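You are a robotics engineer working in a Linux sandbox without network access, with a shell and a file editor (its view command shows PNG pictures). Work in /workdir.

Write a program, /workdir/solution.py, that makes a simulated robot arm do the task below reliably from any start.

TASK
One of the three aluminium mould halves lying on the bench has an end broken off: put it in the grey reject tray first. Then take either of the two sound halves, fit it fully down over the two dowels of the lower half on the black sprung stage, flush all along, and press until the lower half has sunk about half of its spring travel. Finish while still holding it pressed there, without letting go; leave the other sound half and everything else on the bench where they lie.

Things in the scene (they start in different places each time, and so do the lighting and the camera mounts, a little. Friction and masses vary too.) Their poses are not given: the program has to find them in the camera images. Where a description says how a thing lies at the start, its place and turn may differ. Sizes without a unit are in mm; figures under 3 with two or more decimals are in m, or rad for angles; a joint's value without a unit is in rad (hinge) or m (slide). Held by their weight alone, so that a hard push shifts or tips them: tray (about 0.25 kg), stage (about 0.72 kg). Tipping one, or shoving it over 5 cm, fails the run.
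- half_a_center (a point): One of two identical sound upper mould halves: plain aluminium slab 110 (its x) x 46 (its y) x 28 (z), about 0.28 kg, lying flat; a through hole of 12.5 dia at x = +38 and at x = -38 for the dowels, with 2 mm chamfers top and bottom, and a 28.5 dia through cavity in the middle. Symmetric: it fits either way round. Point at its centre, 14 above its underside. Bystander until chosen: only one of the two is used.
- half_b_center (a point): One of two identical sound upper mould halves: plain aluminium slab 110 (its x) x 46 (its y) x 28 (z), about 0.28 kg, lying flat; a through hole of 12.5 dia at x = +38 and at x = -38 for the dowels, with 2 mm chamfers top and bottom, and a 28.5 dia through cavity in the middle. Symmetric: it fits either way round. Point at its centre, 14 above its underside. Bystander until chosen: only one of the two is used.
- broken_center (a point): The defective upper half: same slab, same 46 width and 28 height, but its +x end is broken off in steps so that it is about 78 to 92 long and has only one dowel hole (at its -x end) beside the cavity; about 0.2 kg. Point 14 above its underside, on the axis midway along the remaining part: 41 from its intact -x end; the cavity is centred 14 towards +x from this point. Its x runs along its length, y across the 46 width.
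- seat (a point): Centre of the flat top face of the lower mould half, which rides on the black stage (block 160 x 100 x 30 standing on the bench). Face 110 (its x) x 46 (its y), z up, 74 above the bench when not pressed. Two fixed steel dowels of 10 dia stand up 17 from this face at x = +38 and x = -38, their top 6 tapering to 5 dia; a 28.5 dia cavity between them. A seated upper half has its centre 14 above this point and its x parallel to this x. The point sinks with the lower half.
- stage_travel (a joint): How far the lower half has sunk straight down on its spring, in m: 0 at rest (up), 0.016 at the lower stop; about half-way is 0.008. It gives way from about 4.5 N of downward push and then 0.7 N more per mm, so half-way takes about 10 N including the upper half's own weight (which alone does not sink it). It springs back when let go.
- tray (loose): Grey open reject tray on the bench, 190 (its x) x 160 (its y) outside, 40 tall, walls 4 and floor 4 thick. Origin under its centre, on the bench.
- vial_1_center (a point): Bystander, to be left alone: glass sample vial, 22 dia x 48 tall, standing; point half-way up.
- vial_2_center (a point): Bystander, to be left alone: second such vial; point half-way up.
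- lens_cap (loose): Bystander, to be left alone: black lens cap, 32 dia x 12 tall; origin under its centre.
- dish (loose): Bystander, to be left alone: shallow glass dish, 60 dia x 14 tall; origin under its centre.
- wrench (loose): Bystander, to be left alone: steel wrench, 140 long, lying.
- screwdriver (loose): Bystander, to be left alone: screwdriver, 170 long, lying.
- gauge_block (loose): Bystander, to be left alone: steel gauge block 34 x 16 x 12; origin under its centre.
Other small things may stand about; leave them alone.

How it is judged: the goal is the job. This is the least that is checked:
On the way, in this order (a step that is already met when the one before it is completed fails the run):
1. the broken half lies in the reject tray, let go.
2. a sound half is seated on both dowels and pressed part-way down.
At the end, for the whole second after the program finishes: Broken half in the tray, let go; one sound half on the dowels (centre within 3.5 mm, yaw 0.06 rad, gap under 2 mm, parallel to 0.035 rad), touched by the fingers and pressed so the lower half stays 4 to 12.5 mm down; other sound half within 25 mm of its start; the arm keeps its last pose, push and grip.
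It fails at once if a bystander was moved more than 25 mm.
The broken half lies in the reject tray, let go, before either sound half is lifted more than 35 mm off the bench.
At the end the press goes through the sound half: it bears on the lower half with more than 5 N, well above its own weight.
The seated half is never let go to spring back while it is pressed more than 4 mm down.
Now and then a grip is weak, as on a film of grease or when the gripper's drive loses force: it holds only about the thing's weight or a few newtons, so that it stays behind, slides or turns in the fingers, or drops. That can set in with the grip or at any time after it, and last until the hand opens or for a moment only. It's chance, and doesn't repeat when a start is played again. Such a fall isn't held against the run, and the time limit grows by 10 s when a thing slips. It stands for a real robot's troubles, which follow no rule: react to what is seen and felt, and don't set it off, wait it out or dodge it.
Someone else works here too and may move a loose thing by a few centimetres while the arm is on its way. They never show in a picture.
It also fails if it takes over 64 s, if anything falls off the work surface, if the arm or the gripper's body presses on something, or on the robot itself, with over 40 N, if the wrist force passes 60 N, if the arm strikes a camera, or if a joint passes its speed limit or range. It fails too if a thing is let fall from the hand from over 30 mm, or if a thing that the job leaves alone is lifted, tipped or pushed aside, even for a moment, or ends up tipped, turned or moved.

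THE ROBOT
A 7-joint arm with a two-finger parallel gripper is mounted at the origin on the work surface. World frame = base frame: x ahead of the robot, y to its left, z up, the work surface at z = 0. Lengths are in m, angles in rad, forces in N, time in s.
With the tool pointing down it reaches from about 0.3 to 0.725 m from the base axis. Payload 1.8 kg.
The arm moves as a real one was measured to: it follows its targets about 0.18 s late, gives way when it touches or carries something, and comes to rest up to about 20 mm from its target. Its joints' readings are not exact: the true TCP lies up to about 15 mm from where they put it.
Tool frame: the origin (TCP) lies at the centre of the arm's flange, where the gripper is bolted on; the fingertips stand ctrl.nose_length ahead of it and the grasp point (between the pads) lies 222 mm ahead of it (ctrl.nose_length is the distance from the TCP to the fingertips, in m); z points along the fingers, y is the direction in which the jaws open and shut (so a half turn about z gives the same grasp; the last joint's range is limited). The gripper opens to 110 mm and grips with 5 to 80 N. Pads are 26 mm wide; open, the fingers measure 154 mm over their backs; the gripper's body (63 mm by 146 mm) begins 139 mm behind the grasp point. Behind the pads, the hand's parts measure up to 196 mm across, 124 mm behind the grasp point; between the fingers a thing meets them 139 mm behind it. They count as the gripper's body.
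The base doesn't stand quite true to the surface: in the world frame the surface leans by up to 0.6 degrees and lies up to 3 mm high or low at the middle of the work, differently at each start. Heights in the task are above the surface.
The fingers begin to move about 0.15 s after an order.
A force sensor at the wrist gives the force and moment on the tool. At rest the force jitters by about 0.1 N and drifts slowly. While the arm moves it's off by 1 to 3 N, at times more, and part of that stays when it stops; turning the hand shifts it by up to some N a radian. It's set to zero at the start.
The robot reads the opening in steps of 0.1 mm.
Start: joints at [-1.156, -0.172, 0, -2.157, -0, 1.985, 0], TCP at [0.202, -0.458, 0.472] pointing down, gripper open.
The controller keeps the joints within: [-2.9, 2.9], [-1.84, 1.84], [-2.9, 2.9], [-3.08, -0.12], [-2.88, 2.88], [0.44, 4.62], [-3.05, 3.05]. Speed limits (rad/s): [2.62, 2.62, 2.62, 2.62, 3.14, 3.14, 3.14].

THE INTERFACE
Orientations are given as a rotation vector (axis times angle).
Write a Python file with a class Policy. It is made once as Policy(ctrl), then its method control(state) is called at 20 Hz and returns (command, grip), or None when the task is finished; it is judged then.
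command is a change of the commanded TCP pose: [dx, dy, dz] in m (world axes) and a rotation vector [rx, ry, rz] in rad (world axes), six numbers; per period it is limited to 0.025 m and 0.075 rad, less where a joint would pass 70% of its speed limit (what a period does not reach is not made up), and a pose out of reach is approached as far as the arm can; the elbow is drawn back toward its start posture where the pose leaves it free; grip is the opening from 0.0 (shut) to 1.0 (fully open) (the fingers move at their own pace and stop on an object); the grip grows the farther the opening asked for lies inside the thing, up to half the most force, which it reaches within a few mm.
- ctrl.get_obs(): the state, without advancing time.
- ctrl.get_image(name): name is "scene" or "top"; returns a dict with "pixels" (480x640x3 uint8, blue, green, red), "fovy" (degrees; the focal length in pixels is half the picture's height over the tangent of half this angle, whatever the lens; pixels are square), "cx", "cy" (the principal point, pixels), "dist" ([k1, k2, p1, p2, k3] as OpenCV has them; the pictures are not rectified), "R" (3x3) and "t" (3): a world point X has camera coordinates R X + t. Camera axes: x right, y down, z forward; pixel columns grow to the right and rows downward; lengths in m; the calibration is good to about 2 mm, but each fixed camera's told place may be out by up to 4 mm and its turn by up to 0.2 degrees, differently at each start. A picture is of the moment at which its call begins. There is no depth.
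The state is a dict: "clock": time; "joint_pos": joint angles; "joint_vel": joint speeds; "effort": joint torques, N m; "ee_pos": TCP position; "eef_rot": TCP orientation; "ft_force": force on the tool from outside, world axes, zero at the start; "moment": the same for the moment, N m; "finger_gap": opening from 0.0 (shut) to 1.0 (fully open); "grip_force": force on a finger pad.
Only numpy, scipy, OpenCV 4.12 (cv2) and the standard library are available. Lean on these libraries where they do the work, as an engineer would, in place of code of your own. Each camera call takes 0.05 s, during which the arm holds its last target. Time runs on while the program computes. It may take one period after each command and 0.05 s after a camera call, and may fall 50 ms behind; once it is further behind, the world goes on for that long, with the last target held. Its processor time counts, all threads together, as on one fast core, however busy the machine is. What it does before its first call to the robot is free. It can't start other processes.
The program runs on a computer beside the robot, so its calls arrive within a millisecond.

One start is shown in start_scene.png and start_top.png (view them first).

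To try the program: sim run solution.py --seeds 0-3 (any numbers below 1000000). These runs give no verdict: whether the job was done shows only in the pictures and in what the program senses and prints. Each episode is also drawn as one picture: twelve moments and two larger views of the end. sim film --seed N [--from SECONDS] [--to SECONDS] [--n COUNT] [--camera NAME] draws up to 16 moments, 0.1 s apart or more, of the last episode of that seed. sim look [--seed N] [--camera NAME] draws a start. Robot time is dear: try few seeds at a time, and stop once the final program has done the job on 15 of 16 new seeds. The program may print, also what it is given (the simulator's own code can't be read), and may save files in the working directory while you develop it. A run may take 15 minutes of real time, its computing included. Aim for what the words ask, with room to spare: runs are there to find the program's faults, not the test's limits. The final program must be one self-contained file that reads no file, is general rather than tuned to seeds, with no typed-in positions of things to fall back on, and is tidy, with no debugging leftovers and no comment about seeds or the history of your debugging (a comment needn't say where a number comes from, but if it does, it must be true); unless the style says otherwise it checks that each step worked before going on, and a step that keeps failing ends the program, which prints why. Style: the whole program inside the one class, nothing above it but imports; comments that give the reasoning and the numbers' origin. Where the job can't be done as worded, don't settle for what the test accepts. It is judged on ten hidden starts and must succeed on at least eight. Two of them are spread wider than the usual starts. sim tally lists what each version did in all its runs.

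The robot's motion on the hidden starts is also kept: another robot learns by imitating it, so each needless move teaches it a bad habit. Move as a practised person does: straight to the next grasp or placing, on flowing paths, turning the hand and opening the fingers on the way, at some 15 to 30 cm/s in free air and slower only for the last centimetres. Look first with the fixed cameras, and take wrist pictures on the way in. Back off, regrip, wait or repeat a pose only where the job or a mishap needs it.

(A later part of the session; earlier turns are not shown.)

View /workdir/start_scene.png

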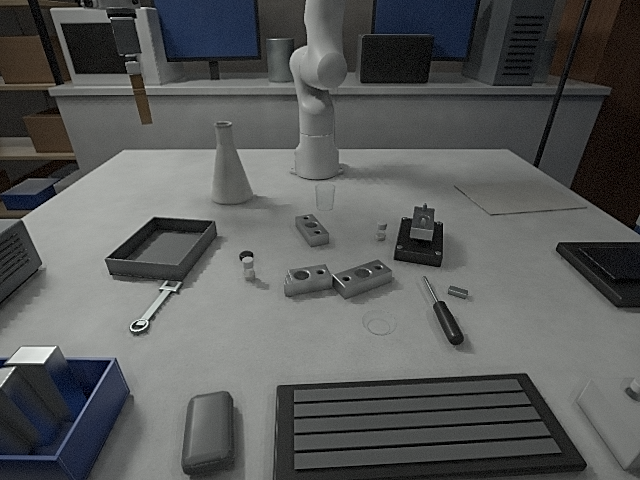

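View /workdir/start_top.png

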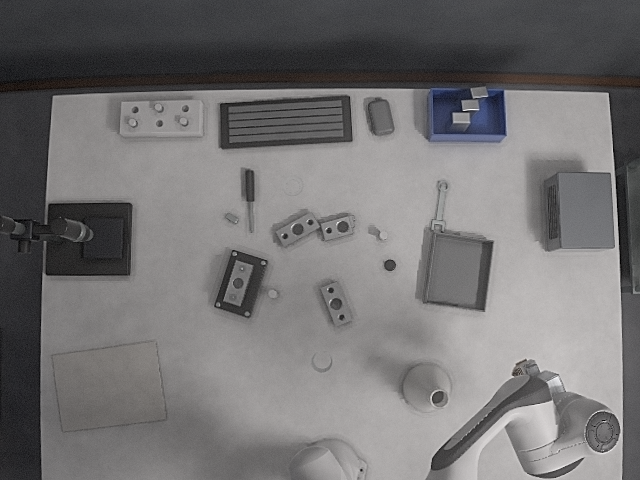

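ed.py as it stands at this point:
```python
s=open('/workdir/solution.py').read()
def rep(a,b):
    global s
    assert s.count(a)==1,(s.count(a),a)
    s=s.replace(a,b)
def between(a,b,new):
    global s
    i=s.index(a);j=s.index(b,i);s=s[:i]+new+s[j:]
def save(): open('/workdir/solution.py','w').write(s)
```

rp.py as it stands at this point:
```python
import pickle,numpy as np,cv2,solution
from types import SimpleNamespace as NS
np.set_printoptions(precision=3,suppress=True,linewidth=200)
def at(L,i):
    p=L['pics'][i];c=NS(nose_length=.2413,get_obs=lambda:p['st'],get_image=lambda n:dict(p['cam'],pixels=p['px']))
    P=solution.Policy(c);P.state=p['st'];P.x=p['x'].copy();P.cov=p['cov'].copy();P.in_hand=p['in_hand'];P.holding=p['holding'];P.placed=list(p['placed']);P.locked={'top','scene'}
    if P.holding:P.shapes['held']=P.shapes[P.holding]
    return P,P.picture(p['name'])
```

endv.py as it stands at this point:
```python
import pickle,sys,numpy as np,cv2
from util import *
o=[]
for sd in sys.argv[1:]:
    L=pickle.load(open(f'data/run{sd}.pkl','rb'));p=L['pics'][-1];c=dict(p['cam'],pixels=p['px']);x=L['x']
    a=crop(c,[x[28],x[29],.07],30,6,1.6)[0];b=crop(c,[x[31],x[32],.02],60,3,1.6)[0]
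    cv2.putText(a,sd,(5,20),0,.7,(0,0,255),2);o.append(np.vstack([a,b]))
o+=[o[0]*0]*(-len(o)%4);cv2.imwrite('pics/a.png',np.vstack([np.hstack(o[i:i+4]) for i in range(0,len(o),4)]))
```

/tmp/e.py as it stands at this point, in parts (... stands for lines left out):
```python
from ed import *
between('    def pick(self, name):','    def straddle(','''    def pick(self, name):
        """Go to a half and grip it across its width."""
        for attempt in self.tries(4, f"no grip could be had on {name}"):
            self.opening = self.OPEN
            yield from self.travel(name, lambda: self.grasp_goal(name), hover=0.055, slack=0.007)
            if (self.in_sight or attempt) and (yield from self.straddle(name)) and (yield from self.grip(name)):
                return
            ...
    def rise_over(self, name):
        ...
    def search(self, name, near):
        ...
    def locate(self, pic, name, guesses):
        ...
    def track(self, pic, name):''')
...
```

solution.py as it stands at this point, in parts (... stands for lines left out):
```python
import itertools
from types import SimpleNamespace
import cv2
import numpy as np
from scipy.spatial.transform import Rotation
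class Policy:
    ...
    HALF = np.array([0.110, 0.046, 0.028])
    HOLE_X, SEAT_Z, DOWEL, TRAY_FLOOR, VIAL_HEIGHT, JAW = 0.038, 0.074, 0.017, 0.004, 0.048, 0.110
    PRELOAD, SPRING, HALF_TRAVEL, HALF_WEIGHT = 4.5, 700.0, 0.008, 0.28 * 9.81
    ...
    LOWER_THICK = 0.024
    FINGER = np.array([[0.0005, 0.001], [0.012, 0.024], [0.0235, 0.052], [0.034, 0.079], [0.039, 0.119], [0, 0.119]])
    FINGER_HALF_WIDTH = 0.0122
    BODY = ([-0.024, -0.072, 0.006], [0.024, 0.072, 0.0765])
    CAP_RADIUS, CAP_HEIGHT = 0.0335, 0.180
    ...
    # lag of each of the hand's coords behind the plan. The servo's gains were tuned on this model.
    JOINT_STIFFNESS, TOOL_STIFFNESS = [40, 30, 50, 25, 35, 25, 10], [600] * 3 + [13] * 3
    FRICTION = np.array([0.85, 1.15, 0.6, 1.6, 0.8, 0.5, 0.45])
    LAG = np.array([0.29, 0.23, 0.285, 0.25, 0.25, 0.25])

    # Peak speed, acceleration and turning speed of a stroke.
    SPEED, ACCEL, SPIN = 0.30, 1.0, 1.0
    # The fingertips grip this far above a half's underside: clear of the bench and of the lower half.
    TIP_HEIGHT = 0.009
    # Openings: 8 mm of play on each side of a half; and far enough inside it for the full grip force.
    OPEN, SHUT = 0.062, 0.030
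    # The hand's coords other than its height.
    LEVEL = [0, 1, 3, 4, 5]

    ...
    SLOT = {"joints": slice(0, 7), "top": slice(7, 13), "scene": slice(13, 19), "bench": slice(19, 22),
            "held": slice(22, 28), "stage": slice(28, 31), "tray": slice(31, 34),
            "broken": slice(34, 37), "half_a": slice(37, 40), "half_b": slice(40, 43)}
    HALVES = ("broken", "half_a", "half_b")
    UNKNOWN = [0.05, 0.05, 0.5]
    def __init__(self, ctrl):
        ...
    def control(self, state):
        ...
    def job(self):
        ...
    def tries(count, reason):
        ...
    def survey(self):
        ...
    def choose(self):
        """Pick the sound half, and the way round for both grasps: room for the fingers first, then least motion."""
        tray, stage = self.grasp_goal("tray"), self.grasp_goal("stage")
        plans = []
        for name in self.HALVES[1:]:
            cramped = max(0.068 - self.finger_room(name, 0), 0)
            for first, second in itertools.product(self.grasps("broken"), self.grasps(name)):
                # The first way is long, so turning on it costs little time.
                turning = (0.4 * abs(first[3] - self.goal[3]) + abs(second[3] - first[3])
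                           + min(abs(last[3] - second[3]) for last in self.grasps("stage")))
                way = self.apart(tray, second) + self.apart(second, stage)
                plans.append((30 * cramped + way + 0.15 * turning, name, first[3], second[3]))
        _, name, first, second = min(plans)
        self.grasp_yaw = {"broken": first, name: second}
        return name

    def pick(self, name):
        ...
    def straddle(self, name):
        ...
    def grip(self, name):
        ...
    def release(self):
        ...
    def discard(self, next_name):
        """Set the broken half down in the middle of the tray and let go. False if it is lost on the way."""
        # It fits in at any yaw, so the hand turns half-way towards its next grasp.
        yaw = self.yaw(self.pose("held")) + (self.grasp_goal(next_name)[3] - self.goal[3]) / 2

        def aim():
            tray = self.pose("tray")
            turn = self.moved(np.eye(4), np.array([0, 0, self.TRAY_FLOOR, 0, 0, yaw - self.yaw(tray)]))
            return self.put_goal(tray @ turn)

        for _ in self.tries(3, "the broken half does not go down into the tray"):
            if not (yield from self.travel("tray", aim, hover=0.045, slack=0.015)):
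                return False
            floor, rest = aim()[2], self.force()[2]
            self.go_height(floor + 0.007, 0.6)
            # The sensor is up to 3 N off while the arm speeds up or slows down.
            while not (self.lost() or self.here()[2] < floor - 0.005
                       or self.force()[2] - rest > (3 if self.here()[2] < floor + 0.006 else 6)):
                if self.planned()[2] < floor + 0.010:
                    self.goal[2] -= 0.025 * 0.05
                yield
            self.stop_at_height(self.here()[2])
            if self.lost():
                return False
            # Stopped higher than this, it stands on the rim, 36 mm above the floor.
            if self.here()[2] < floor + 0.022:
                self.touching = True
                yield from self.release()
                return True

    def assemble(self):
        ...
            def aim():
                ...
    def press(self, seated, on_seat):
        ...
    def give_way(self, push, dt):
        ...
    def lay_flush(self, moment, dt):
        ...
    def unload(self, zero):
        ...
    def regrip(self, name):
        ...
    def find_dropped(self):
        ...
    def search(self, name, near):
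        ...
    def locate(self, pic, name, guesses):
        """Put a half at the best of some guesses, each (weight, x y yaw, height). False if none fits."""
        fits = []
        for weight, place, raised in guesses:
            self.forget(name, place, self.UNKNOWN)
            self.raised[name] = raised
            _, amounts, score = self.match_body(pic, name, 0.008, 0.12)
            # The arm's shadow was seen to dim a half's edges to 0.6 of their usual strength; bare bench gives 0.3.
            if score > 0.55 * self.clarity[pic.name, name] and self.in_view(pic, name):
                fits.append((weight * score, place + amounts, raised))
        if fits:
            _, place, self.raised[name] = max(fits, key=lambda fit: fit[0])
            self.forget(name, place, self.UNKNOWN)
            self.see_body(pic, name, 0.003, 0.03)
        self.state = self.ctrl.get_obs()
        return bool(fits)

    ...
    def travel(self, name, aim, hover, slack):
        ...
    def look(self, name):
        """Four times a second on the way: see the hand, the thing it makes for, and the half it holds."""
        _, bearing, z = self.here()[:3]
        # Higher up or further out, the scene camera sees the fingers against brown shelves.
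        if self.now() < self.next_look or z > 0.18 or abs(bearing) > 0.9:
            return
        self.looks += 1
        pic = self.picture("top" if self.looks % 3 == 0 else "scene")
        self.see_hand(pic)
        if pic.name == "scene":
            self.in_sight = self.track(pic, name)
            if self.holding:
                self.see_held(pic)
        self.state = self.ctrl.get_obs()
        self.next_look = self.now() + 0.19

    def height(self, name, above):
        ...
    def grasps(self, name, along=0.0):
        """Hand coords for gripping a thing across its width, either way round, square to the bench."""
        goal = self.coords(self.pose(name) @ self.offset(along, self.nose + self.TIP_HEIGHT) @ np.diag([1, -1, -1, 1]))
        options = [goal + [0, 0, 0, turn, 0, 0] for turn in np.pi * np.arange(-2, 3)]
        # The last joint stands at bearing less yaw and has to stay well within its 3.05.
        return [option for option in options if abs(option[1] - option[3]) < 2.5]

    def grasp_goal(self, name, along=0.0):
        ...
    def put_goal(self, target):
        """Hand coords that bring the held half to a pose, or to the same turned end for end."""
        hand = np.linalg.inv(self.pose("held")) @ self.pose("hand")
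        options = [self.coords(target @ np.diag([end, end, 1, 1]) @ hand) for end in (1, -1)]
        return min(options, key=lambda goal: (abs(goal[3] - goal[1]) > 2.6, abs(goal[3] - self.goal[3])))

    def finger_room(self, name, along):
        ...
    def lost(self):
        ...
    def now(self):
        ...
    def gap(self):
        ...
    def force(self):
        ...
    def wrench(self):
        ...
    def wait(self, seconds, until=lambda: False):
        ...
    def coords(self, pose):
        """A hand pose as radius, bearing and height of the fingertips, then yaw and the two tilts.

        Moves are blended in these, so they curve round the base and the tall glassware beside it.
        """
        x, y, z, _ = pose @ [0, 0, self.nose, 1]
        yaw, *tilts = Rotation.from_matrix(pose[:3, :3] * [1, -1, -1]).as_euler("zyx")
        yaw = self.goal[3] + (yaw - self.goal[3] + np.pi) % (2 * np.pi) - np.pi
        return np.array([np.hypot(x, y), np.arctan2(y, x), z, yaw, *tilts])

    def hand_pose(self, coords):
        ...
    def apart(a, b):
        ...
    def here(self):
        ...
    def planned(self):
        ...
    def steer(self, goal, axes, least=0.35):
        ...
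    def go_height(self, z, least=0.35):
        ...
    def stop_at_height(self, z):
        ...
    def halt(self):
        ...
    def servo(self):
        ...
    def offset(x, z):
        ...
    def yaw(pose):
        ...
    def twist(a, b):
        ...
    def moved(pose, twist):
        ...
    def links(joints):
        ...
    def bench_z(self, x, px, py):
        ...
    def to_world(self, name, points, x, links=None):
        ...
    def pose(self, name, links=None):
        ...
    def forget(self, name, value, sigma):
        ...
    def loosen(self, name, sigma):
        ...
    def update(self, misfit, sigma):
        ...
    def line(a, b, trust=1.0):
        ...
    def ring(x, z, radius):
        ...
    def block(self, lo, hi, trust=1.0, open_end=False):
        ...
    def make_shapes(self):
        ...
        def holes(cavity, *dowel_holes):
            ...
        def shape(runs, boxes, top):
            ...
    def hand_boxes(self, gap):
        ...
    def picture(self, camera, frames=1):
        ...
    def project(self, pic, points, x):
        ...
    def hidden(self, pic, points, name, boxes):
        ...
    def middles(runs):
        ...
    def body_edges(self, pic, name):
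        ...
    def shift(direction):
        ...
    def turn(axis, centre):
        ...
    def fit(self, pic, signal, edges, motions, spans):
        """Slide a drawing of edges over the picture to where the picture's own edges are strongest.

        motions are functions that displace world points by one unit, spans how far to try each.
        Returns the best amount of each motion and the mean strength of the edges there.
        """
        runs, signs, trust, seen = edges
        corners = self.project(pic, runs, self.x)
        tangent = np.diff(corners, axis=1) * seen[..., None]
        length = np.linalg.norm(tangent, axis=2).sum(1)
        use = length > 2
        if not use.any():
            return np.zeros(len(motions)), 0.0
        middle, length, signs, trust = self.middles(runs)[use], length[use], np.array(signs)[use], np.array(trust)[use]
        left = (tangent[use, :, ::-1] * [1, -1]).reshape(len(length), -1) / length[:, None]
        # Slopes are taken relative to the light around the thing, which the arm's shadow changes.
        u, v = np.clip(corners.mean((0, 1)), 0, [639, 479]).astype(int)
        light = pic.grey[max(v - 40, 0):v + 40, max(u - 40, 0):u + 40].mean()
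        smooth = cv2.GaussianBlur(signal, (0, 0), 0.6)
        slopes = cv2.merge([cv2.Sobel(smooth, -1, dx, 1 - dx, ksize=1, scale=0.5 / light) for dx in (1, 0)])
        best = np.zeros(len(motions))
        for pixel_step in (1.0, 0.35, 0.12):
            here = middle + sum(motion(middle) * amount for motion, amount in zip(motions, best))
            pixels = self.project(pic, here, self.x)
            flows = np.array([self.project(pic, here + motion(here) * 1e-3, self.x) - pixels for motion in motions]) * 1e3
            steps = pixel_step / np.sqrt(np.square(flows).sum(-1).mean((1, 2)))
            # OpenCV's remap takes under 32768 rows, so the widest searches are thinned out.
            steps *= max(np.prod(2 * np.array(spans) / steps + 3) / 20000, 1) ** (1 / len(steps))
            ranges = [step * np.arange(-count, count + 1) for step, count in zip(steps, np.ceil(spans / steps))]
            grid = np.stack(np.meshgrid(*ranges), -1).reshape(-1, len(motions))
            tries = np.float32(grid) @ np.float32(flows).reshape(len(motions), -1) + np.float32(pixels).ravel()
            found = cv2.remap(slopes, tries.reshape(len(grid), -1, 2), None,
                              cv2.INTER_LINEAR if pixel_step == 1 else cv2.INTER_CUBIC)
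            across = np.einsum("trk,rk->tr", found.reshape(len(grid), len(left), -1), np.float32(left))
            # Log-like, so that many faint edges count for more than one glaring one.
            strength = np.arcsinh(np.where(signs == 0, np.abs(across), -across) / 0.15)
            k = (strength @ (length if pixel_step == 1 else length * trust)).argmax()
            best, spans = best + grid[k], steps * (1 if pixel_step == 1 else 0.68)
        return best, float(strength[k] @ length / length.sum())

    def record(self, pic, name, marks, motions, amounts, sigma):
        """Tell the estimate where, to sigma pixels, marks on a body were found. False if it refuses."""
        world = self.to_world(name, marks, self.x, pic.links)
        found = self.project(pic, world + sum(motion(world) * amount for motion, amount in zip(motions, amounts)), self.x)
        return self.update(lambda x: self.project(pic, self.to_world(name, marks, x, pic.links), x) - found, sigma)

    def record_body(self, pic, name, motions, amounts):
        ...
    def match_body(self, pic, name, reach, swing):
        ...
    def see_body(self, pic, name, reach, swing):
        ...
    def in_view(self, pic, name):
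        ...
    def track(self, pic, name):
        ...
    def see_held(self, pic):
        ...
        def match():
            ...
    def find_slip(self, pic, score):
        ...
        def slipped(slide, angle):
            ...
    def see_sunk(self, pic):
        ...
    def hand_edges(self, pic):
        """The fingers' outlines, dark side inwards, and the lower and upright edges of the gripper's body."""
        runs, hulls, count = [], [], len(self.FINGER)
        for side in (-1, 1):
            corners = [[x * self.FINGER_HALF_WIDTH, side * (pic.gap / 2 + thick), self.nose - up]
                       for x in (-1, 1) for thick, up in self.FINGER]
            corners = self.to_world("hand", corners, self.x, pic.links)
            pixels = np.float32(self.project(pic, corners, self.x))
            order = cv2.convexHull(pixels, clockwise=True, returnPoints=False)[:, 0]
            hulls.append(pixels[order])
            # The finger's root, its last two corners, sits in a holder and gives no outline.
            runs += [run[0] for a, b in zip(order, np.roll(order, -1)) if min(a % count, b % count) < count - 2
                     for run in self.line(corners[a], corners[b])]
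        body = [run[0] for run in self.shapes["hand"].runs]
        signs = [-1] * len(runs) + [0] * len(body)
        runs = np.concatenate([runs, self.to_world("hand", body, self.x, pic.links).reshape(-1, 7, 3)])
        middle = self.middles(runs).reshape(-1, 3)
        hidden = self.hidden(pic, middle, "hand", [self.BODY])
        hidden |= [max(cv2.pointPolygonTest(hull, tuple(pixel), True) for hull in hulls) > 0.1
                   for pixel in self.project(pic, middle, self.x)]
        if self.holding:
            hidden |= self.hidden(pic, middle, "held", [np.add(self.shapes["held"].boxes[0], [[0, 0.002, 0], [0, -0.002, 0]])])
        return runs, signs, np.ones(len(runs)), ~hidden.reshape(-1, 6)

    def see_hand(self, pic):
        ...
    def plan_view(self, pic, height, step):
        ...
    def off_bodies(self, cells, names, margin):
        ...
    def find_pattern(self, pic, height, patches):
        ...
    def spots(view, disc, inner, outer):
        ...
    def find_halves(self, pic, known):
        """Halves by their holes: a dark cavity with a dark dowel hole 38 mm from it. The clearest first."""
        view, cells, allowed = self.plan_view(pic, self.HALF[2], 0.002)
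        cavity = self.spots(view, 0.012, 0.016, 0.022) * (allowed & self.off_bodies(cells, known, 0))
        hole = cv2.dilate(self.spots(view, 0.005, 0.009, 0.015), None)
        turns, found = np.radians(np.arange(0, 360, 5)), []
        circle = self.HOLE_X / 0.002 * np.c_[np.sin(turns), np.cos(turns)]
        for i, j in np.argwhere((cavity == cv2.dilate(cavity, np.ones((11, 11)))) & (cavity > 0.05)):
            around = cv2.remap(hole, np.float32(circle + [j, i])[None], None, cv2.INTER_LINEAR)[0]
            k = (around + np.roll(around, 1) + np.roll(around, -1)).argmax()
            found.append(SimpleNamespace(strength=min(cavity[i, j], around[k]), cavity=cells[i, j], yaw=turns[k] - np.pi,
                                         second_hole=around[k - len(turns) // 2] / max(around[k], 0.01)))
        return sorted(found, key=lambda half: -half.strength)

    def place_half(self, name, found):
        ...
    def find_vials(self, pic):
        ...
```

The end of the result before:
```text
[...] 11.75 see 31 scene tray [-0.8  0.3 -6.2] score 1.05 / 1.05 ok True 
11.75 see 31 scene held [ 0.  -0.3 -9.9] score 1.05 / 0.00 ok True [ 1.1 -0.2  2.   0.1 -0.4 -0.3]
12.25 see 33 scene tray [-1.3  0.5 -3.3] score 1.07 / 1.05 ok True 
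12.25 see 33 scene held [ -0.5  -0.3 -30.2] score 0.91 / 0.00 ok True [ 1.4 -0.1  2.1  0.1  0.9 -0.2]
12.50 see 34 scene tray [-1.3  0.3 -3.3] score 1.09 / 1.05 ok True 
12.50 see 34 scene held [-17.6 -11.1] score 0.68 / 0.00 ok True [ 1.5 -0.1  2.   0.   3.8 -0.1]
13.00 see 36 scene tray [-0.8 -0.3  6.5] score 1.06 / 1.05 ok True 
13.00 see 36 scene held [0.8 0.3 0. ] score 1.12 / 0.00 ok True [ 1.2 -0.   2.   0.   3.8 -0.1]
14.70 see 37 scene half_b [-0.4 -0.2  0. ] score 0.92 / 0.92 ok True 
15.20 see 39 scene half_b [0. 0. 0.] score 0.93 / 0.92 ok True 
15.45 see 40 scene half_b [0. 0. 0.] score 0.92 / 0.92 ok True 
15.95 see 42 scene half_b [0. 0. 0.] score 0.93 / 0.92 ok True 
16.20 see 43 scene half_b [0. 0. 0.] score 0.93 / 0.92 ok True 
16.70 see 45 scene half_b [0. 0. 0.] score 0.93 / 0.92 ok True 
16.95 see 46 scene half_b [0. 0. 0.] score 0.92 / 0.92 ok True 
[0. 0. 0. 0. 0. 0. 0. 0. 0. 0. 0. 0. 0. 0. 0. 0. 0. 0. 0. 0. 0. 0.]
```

```bash
cd /workdir && cat > yw.py <<'E'
import pickle,numpy as np,sys
for sd in sys.argv[1:]:
    T=pickle.load(open(f'data/run{sd}.pkl','rb'))['ticks']
    y=np.unwrap([k['plan'][3] for k in T]);q=np.array([k['st']['joint_pos'] for k in T]);op=np.array([k['st']['finger_gap']*110<47 for k in T]);t=[k['st']['clock'] for k in T]
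    ev=[0,*np.nonzero(np.diff(op))[0],len(T)-1]
    print(sd,'t',np.round(np.diff([t[i] for i in ev]),1),'yaw legs',np.round(np.diff(y[ev]),2),'q7',q[:,6].min().round(2),q[:,6].max().round(2),'q5',abs(q[:,4]).max().round(2),'minF',min([k['st']['grip_force'] for k,a,b in zip(T[2:],op[2:],op) if a and b and k['op']<.05]))
E
python3 yw.py $(seq 0 15)
cat > /tmp/e.py <<'E'
from ed import *
rep('''        yaw = self.goal[3] + (yaw - self.goal[3] + np.pi) % (2 * np.pi) - np.pi
        return np.array([np.hypot(x, y), np.arctan2(y, x), z, yaw, *tilts])''','''        bearing = np.arctan2(y, x)
        return np.array([np.hypot(x, y), bearing, z, bearing + (yaw - bearing + np.pi) % (2 * np.pi) - np.pi, *tilts])''')
rep('''        options = [goal + [0, 0, 0, turn, 0, 0] for turn in np.pi * np.arange(-2, 3)]
        # The last joint stands at bearing less yaw and has to stay well within its 3.05.
        return [option for option in options if abs(option[1] - option[3]) < 2.5]
''','''        options = [goal + [0, 0, 0, turn, 0, 0] for turn in (-np.pi, 0, np.pi)]
        return [option for option in options if abs(option[1] - option[3]) < self.WRIST]
''')
rep('''    # The fingertips grip this far''','''    # The last joint stands at about bearing less yaw; plans keep it this well within its 3.05.
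    WRIST = 2.6
    # The fingertips grip this far''')
rep('(abs(goal[3] - goal[1]) > 2.6, abs','(abs(goal[3] - goal[1]) > self.WRIST + 0.15, abs')
rep('''                turning = (0.4 * abs(first[3] - self.goal[3]) + abs(second[3] - first[3])
                           + min(abs(last[3] - second[3]) for last in self.grasps("stage")))
''','''                between = self.tray_yaw(first, second)
                turning = (0.4 * abs(first[3] - self.goal[3]) + abs(between - first[3]) + abs(second[3] - between)
                           + min(abs(last[3] - second[3]) for last in self.grasps("stage")))
''')
rep('''    def pick(self, name):''','''    def tray_yaw(self, first, second):
        """The broken half fits in the tray at any yaw, so there the hand is half-way between its two grasps."""
        bearing = self.grasp_goal("tray")[1]
        return np.clip((first[3] + second[3]) / 2, bearing - self.WRIST, bearing + self.WRIST)

    def pick(self, name):''')
rep('''        # It fits in at any yaw, so the hand turns half-way towards its next grasp.
        yaw = self.yaw(self.pose("held")) + (self.grasp_goal(next_name)[3] - self.goal[3]) / 2
''','''        yaw = self.yaw(self.pose("held")) + self.tray_yaw(self.goal, self.grasp_goal(next_name)) - self.goal[3]
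''')
rep('''                # The first way is long, so turning on it costs little time.
                between = self.tray_yaw(first, second)
''','''                between = self.tray_yaw(first, second)
                # The first way is long, so turning on it costs little time.
''')
save()
E
PYTHONPATH=. python3 /tmp/e.py; cat t11.py
```

```text
0 t [5.5 3.3 3.3 5.7] yaw legs [ 1.71  0.74  0.75 -1.83] q7 -2.3 0.0 q5 0.2 minF 39.98235196859241
1 t [4.8 3.4 2.9 6.1] yaw legs [-0.39  0.68  0.68  0.5 ] q7 -1.05 1.67 q5 0.15 minF 39.946059137932934
2 t [4.3 2.9 3.4 6.4] yaw legs [ 1.59  0.15  0.14 -1.01] q7 -0.99 1.02 q5 0.17 minF 39.98754932917336
3 t [5.1 3.5 3.6 5. ] yaw legs [-0.82  1.19  1.19 -0.35] q7 -0.71 2.28 q5 0.15 minF 39.8721935519643
4 t [5.1 4.2 3.4 4.7] yaw legs [ 0.78 -0.19 -0.19  0.47] q7 -0.0 0.75 q5 0.15 minF 39.99715524378132
5 t [5.4 3.3 3.6 0.2 0.6 0.3 2.3 5.1] yaw legs [ 2.56 -0.23 -0.22  0.   -0.06 -0.08  0.13 -1.08] q7 -1.26 0.0 q5 0.22 minF 0.0
6 t [5.5 3.8 4.1 4.2] yaw legs [-0.95  0.72  0.74  0.55] q7 -0.0 2.32 q5 0.14 minF 39.99240624087861
7 t [4.4 3.5 3.2 6.5] yaw legs [0.48 0.18 0.18 0.13] q7 -0.46 0.91 q5 0.13 minF 39.95717660730406
8 t [4.7 3.6 3.5 1.7 0.6 0.3 5.6 4.4] yaw legs [ 0.75  0.61  0.62 -0.6  -0.02 -0.    0.26 -0.27] q7 -0.91 0.48 q5 0.15 minF 0.0
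9 t [5.3 3.5 3.6 5.9] yaw legs [-0.04  0.06  0.07  1.27] q7 -0.83 1.65 q5 0.16 minF 16.151793075875958
10 t [4.6 3.9 3.4 6. ] yaw legs [-0.47  0.86  0.86 -0.35] q7 -0.1 1.81 q5 0.12 minF 39.94667072533446
11 t [3.2 1.2 0.4 0.4 3.4 4.9] yaw legs [ 0.15 -0.08 -0.    0.   -0.1   0.86] q7 -0.0 1.01 q5 0.05 minF 39.92301503196359
12 t [4.9 3.9 3.4 5.4 0.8 1.4] yaw legs [-0.31  0.88  0.88 -0.14  0.    0.  ] q7 -0.33 1.68 q5 0.15 minF 1.1204210668802261
13 t [5.  0.2 0.7 0.4 2.7 3.6 3.7 6.7] yaw legs [ 0.74  0.   -0.06 -0.05  0.12 -0.41 -0.42  1.1 ] q7 -0.48 1.43 q5 0.15 minF 0.013704651792068034
14 t [5.2 3.5 3.2 6.6] yaw legs [ 1.71 -0.3  -0.3  -0.15] q7 -0.68 0.85 q5 0.19 minF 39.99046817421913
15 t [4.6 3.1 3.6 5.9] yaw legs [-1.14  0.12  0.12  1.73] q7 -0.0 2.33 q5 0.12 minF 39.96725767850876
from util import *
import solution,time,glob
np.set_printoptions(precision=2,suppress=True,linewidth=200)
from t1 import C,grid
L=[]
for s in range(16):
    d=load(s);P=solution.Policy(type('c',(C,),{'nose_length':.2413})(d));P.state=d['st'];t=time.process_time();P.survey();t=time.process_time()-t
    print(s,'%.2f'%t,[round(P.finger_room(n,0)*1e3) for n in P.HALVES],P.choose(),P.locked,P.vs)
    top=P.picture('top');im=cv2.cvtColor(cv2.convertScaleAbs(np.exp(P.plan_view(top,.048,.002)[0]),alpha=150),8)
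    for k,p in enumerate(P.vials):cv2.circle(im,(int((p[1]+.6)/.002),int((p[0]-.15)/.002)),9,(0,0,255),1)
    L.append(im[70:330,70:530])
cv2.imwrite('pics/a.png',grid(L,4))
```

```bash
cd /workdir && sed -i 's/turning = (0.4 \* abs/turning = (0.6 * abs/; s/so turning on it costs little time/so turning on it costs less time/' solution.py && python3 - <<'E'
import pickle,numpy as np
from rp import *
for sd in range(16):
    L=pickle.load(open(f'data/run{sd}.pkl','rb'));T=L['ticks']
    d=np.array([k['st']['joint_pos'][6]-(k['here'][1]-k['here'][3]) for k in T]);d=(d+np.pi)%(2*np.pi)-np.pi
    P,_=at(L,2);P.goal=P.coords(P.links(T[0]['st']['joint_pos'])[-1]);n=P.choose();a,b=P.grasp_goal('broken'),P.grasp_goal(n);m=P.tray_yaw(a,b)
    l=min(P.grasps('stage'),key=lambda g:abs(g[3]-b[3]))
    print(sd,d.min().round(2),d.max().round(2),n,np.diff([P.goal[3],a[3],m,b[3],l[3]]).round(2))
E
sed -i "s/for p in s.L\['pics'\]: p\['px'\] = .*/for i, p in enumerate(s.L['pics']): p['px'] = (p['px'] ** (1 \/ 1.5) * 128 + .5).astype(np.uint8) if i < 60 or i == len(s.L['pics']) - 1 else None/" dbg_tail.py; rm data/r41629352.pkl
```

```text
0 -0.03 0.1 half_a [ 1.71 -0.83 -0.83  1.31]
1 -0.02 0.09 half_b [-0.39  0.69  0.69  0.5 ]
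2 -0.01 0.09 half_b [ 1.61  0.14  0.14 -1.02]
3 -0.06 0.09 half_b [-0.82 -0.08 -0.15 -0.88]
4 -0.02 0.09 half_a [ 0.78 -0.19 -0.19  0.47]
5 -0.04 0.12 half_a [-0.58 -0.03 -0.03  1.65]
6 -0.0 0.07 half_a [-0.98  0.74  0.74  0.56]
7 -0.05 0.07 half_a [0.48 0.18 0.18 0.12]
8 -0.05 0.09 half_b [ 0.73  0.62  0.62 -0.62]
9 -0.06 0.08 half_b [-0.04  0.06  0.06  1.28]
10 -0.03 0.07 half_a [-0.47  0.86  0.86 -0.35]
11 -0.05 0.04 half_a [ 0.16 -0.09 -0.09  0.85]
12 -0.02 0.1 half_b [-0.3   0.87  0.87 -0.13]
13 -0.04 0.09 half_b [ 0.74 -0.42 -0.42  1.09]
14 -0.02 0.11 half_a [ 1.71 -0.49 -0.49  0.24]
15 -0.03 0.06 half_a [-1.13  0.12  0.12  1.73]
```

```bash
cd /workdir && awk 'length>120{print FILENAME":"NR": "length}' solution.py; python3 -m pyflakes solution.py 2>&1 | head; grep -n -i "seed\|debug\|surprise\|print(" solution.py; python3 - <<'E'
import re,ast
s=open('solution.py').read()
for n in set(re.findall(r'def (\w+)',s))|set(re.findall(r'\b([A-Z_]{3,})\b',s)):
    if len(re.findall(r'\b'+n+r'\b',s))<2 and n!='control':print('unused',n)
E
```

```text
solution.py:879: 122
solution.py:898: 122
solution.py:971: 126
solution.py:1005: 127
solution.py:1094: 121
85:            print(f"Giving up: {reason}.")
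170:            print(f"Missed {name}; trying again.")
276:                print("The fingers slid on the seated half; gripping it afresh.")
281:            print("The half stands on the dowels; lifting it to try again.")
328:                print(f"The lower half is seen {1000 * seen:.1f} mm down, under {load[2]:.1f} N.")
375:        print(f"{name} has slipped out of the fingers.")
928:                print(f"{name} has moved by {1000 * np.hypot(*far[:2]):.0f} mm.")
971:            print(f"{self.holding} has slid {1000 * slide:.0f} mm and turned {np.degrees(angle):.0f} degrees in the fingers.")
unused MORPH_CROSS
unused TM_CCOEFF_NORMED
unused __init__
unused INTER_CUBIC
unused MORPH_OPEN
unused LUT
```

```bash
cd /workdir && cat > /tmp/e.py <<'E'
from ed import *
rep('''            flows = np.array([self.project(pic, here + motion(here) * 1e-3, self.x) - pixels for motion in motions]) * 1e3
''','''            flows = (self.project(pic, here + 1e-3 * np.array([move(here) for move in motions]), self.x) - pixels) * 1e3
''')
rep('''        found = self.project(pic, world + sum(motion(world) * amount for motion, amount in zip(motions, amounts)), self.x)
''','''        world = world + sum(motion(world) * amount for motion, amount in zip(motions, amounts))
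        found = self.project(pic, world, self.x)
''')
rep('''has slid {1000 * slide:.0f} mm and turned {np.degrees(angle):.0f} degrees in the fingers.")''','''has slid {1000 * slide:.0f} mm and turned {angle:.2f} rad in the fingers.")''')
rep('''            hidden |= self.hidden(pic, middle, "held", [np.add(self.shapes["held"].boxes[0], [[0, 0.002, 0], [0, -0.002, 0]])])
''','''            # Narrowed, so that it does not hide the edges of the pads that lie against it.
            narrowed = np.add(self.shapes["held"].boxes[0], [[0, 0.002, 0], [0, -0.002, 0]])
            hidden |= self.hidden(pic, middle, "held", [narrowed])
''')
rep('''            found.append(SimpleNamespace(strength=min(cavity[i, j], around[k]), cavity=cells[i, j], yaw=turns[k] - np.pi,
                                         second_hole=around[k - len(turns) // 2] / max(around[k], 0.01)))
''','''            second_hole = around[k - len(turns) // 2] / max(around[k], 0.01)
            found.append(SimpleNamespace(strength=min(cavity[i, j], around[k]), cavity=cells[i, j],
                                         yaw=turns[k] - np.pi, second_hole=second_hole))
''')
rep('self.match_body(pic, name, 0.008, 0.12)','self.match_body(pic, name, 0.012, 0.15)')
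save()
E
PYTHONPATH=. python3 /tmp/e.py; awk 'length>120{print NR}' solution.py; sed -i 's/,P.vs)/)/' t11.py; python3 t11.py | head -4; sim run solution.py --seeds 100-103
```

```text
0 1.55 [100, 100, 100] half_b {'top'}
1 1.50 [100, 100, 66] half_b {'top'}
2 1.50 [76, 100, 100] half_b {'top'}
3 1.51 [100, 100, 100] half_b {'top'}
seed 100: ran (19.24 s, 0.69 s of it while the program computed)
  peaks (forces smoothed over 0.04 s; joint_speed as a share of its limit): {'wrist_N': 7.33, 'joint_speed': 0.43}
  printed:
    The lower half is seen 8.0 mm down, under 9.8 N.
seed 101: ran (19.28 s, 0.48 s of it while the program computed)
  peaks (forces smoothed over 0.04 s; joint_speed as a share of its limit): {'wrist_N': 7.48, 'joint_speed': 0.5}
  printed:
    The lower half is seen 8.0 mm down, under 9.8 N.
seed 102: ran (19.32 s, 0.52 s of it while the program computed)
  peaks (forces smoothed over 0.04 s; joint_speed as a share of its limit): {'wrist_N': 6.94, 'joint_speed': 0.39}; upsets: ['broken was moved 26 mm at 2.8 s']
  printed:
    broken has moved by 26 mm.
    The lower half is seen 7.1 mm down, under 9.2 N.
seed 103: ran (18.01 s, 0.76 s of it while the program computed)
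  peaks (forces smoothed over 0.04 s; joint_speed as a share of its limit): {'wrist_N': 7.2, 'joint_speed': 0.36}; upsets: ['broken was moved 18 mm at 2.7 s']
  printed:
    broken has moved by 18 mm.
    The lower half is seen 6.8 mm down, under 9.5 N.
seed 100 drawn, picture: /workdir/pics/film_46_100.png
seed 101 drawn, picture: /workdir/pics/film_46_101.png
seed 102 drawn, picture: /workdir/pics/film_46_102.png
seed 103 drawn, picture: /workdir/pics/film_46_103.png
4 run
```

```bash
cd /workdir && cat > ends.py <<'E'
import cv2,sys,glob,numpy as np,os
I=[]
for sd in sys.argv[1:]:
    f=max(glob.glob(f'pics/film_*_{sd}.png'),key=os.path.getmtime);im=cv2.imread(f)
    a=cv2.resize(im[:225,:300],(600,450),interpolation=cv2.INTER_CUBIC)[130:390,90:560]
    r=np.hstack([a,im[675+130:675+390,690:1160],im[675+110:675+370,130:500]]);cv2.putText(r,sd,(5,20),0,.7,(0,255,0),2)
    I.append(cv2.resize(cv2.convertScaleAbs(r,alpha=1.35),None,fx=1.45,fy=1.45,interpolation=cv2.INTER_CUBIC))
cv2.imwrite('pics/a.png',np.vstack(I))
E
python3 ends.py 100 101 102 103
```

View /workdir/pics/a.png

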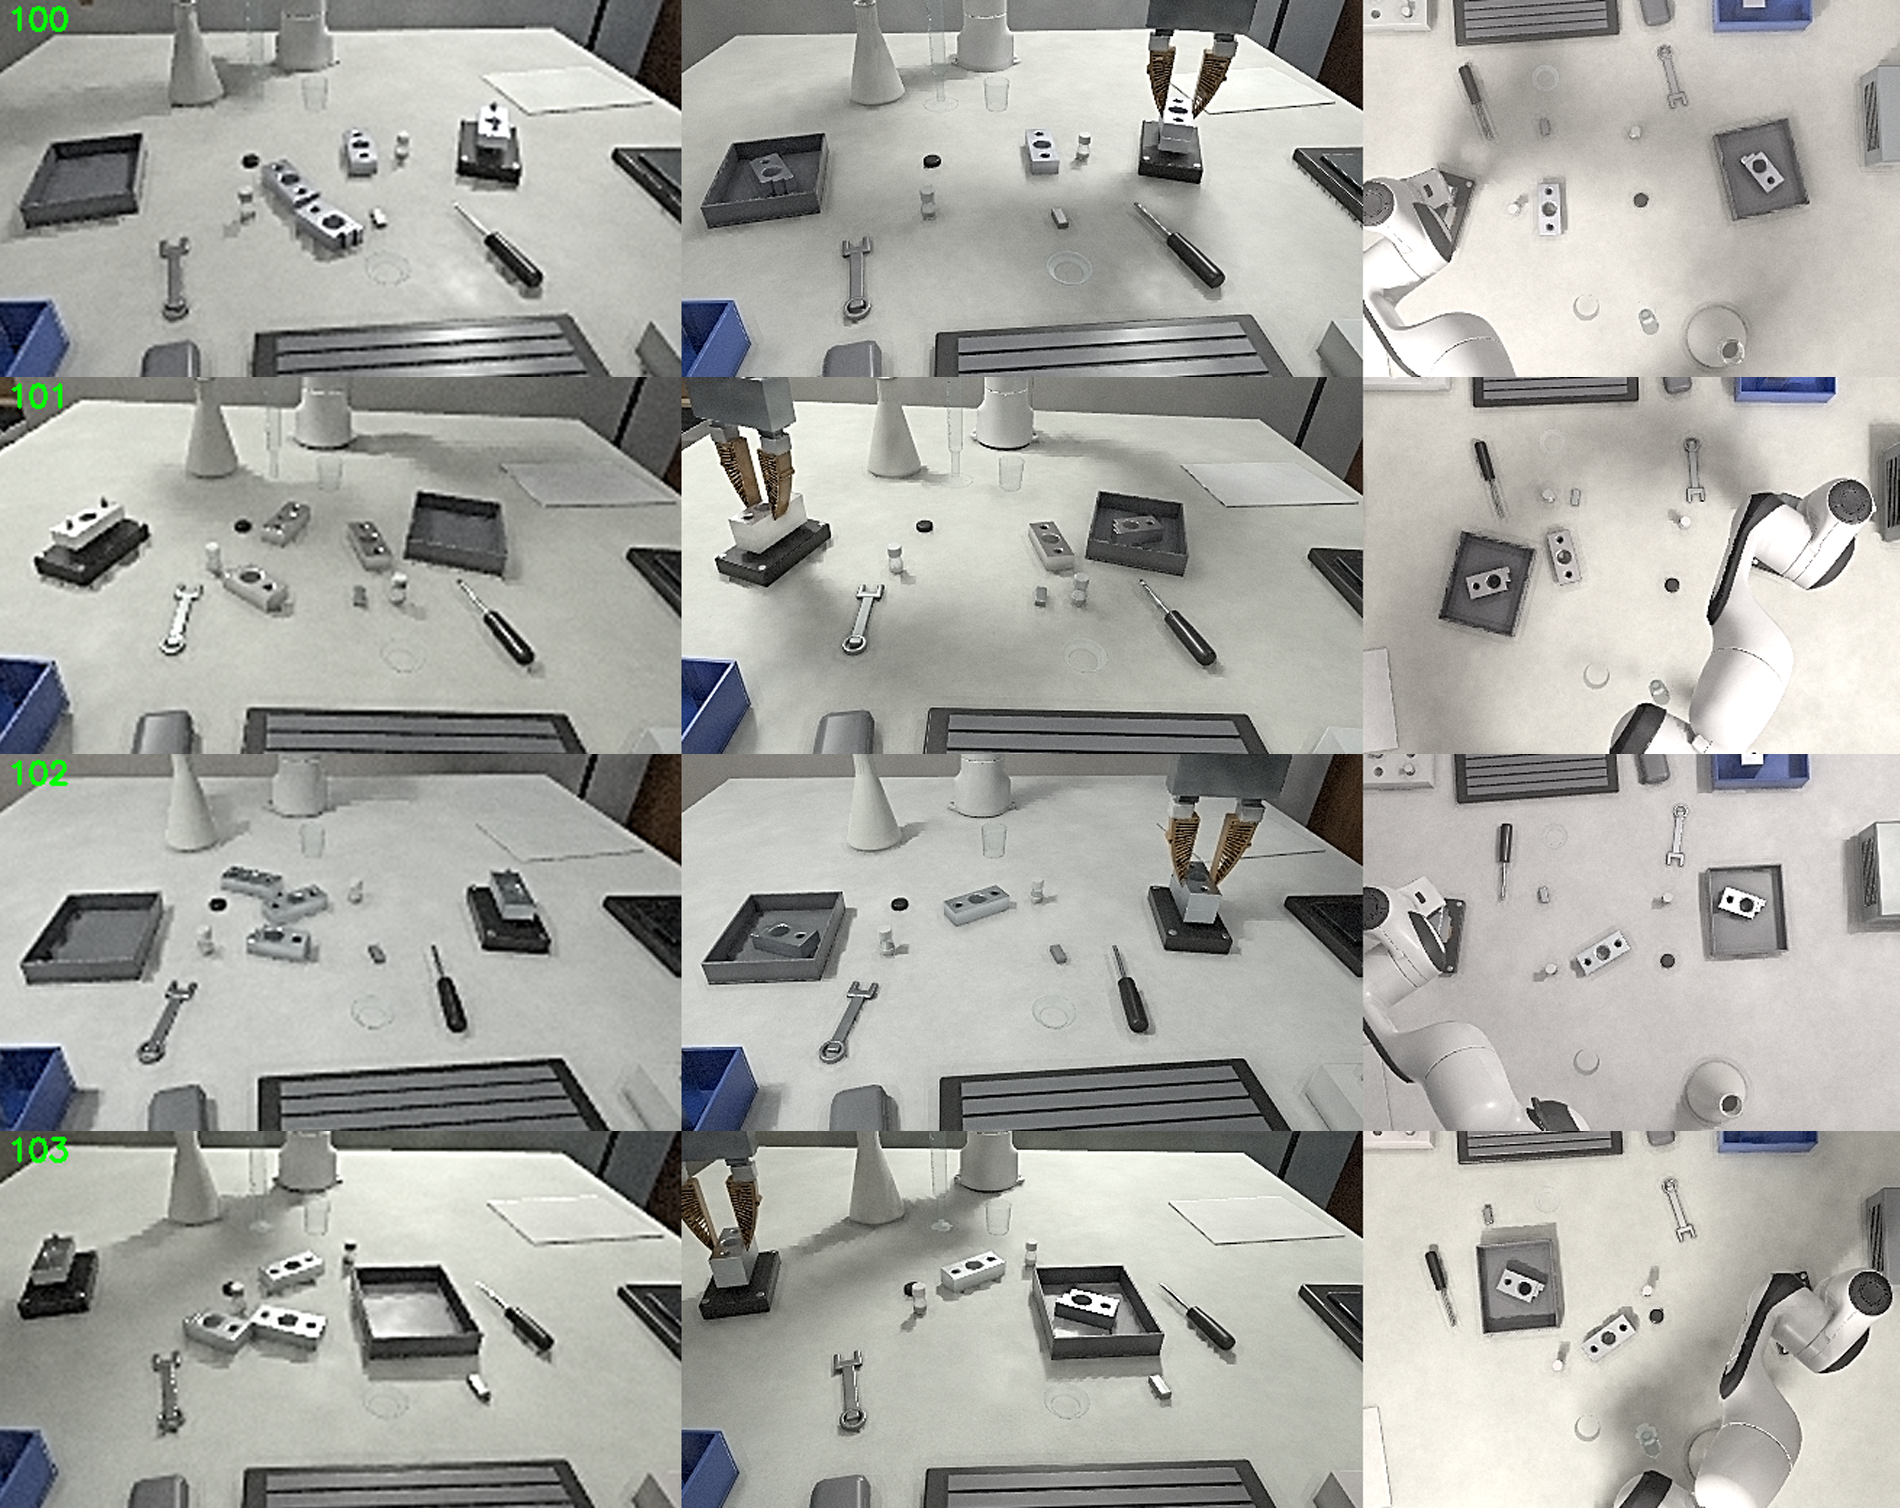

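```bash
cd /workdir && python3 - <<'E'
from rp import *
A={}
for sd in range(16):
    L=pickle.load(open(f'data/run{sd}.pkl','rb'));P,pic=at(L,2)
    for n in('stage','tray','broken','half_a','half_b'):
        x,y,_=P.x[P.SLOT[n]];u=P.project(pic,np.array([[x,y,.03]]),P.x)[0];A.setdefault(n[:4],[]).append([x,abs(y),np.hypot(x,y),abs(np.arctan2(y,x)),abs(u[0]-320)])
for n,a in A.items():print(n,np.min(a,0),np.max(a,0))
E
```

```text
stag [ 0.409  0.2    0.489  0.374 85.86 ] [  0.579   0.389   0.688   0.761 179.388]
tray [ 0.384  0.173  0.447  0.387 70.721] [  0.624   0.36    0.682   0.754 164.478]
brok [0.434 0.006 0.47  0.009 2.284] [ 0.717  0.181  0.717  0.395 73.816]
half [0.4   0.005 0.424 0.008 0.136] [ 0.7    0.147  0.7    0.339 62.921]
```

```bash
cd /workdir && cat > /tmp/e.py <<'E'
from ed import *
rep('''        # Higher up or further out, the scene camera sees the fingers against brown shelves.
        if self.now() < self.next_look or z > 0.18 or abs(bearing) > 0.9:''','''        # High up or far to the side, the scene camera sees the fingers against brown shelves; there
        # it is asked only if the hand's goal lies that far out.
        if self.now() < self.next_look or z > 0.18 or abs(bearing) > max(0.9, abs(self.goal[1]) + 0.1):''')
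save()
E
PYTHONPATH=. python3 /tmp/e.py; sed -n 140,175p solution.py; sim run solution.py --seeds 104-107 | grep -v drawn; python3 ends.py 104 105 106 107
```

View /workdir/pics/a.png

```text

    def choose(self):
        """Pick the sound half, and the way round for both grasps: room for the fingers first, then least motion."""
        tray, stage = self.grasp_goal("tray"), self.grasp_goal("stage")
        plans = []
        for name in self.HALVES[1:]:
            cramped = max(0.068 - self.finger_room(name, 0), 0)
            for first, second in itertools.product(self.grasps("broken"), self.grasps(name)):
                between = self.tray_yaw(first, second)
                # The first way is long, so turning on it costs less time.
                turning = (0.6 * abs(first[3] - self.goal[3]) + abs(between - first[3]) + abs(second[3] - between)
                           + min(abs(last[3] - second[3]) for last in self.grasps("stage")))
                way = self.apart(tray, second) + self.apart(second, stage)
                plans.append((30 * cramped + way + 0.15 * turning, name, first[3], second[3]))
        _, name, first, second = min(plans)
        self.grasp_yaw = {"broken": first, name: second}
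        return name

    def tray_yaw(self, first, second):
        """The broken half fits in the tray at any yaw, so there the hand is half-way between its two grasps."""
        bearing = self.grasp_goal("tray")[1]
        return np.clip((first[3] + second[3]) / 2, bearing - self.WRIST, bearing + self.WRIST)

    def pick(self, name):
        """Go to a half and grip it across its width."""
        for attempt in self.tries(4, f"no grip could be had on {name}"):
            self.opening = self.OPEN
            yield from self.travel(name, lambda: self.grasp_goal(name), hover=0.055, slack=0.007)
            if (self.in_sight or attempt) and (yield from self.straddle(name)) and (yield from self.grip(name)):
                return
            print(f"Missed {name}; trying again.")
            if attempt or not self.in_sight:
                yield from self.search(name, self.pose(name)[:2, 3])

    def straddle(self, name):
        """Lower the open fingers round a half. False if it moves away or they land on something."""
seed 104: ran (18.55 s, 0.45 s of it while the program computed)
  peaks (forces smoothed over 0.04 s; joint_speed as a share of its limit): {'wrist_N': 7.25, 'joint_speed': 0.32}
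  printed:
    The lower half is seen 7.2 mm down, under 10.0 N.
seed 105: ran (19.01 s, 0.51 s of it while the program computed)
  peaks (forces smoothed over 0.04 s; joint_speed as a share of its limit): {'wrist_N': 7.0, 'joint_speed': 0.37}; upsets: ['broken was moved 29 mm at 2.9 s']
  printed:
    broken has moved by 28 mm.
    The lower half is seen 7.4 mm down, under 9.2 N.
seed 106: ran (19.3 s, 0.55 s of it while the program computed)
  peaks (forces smoothed over 0.04 s; joint_speed as a share of its limit): {'wrist_N': 7.33, 'joint_speed': 0.46}
  printed:
    The lower half is seen 7.7 mm down, under 10.3 N.
seed 107: ran (17.82 s, 0.57 s of it while the program computed)
  peaks (forces smoothed over 0.04 s; joint_speed as a share of its limit): {'wrist_N': 6.69, 'joint_speed': 0.45}
  printed:
    The lower half is seen 6.4 mm down, under 9.3 N.
4 run
```

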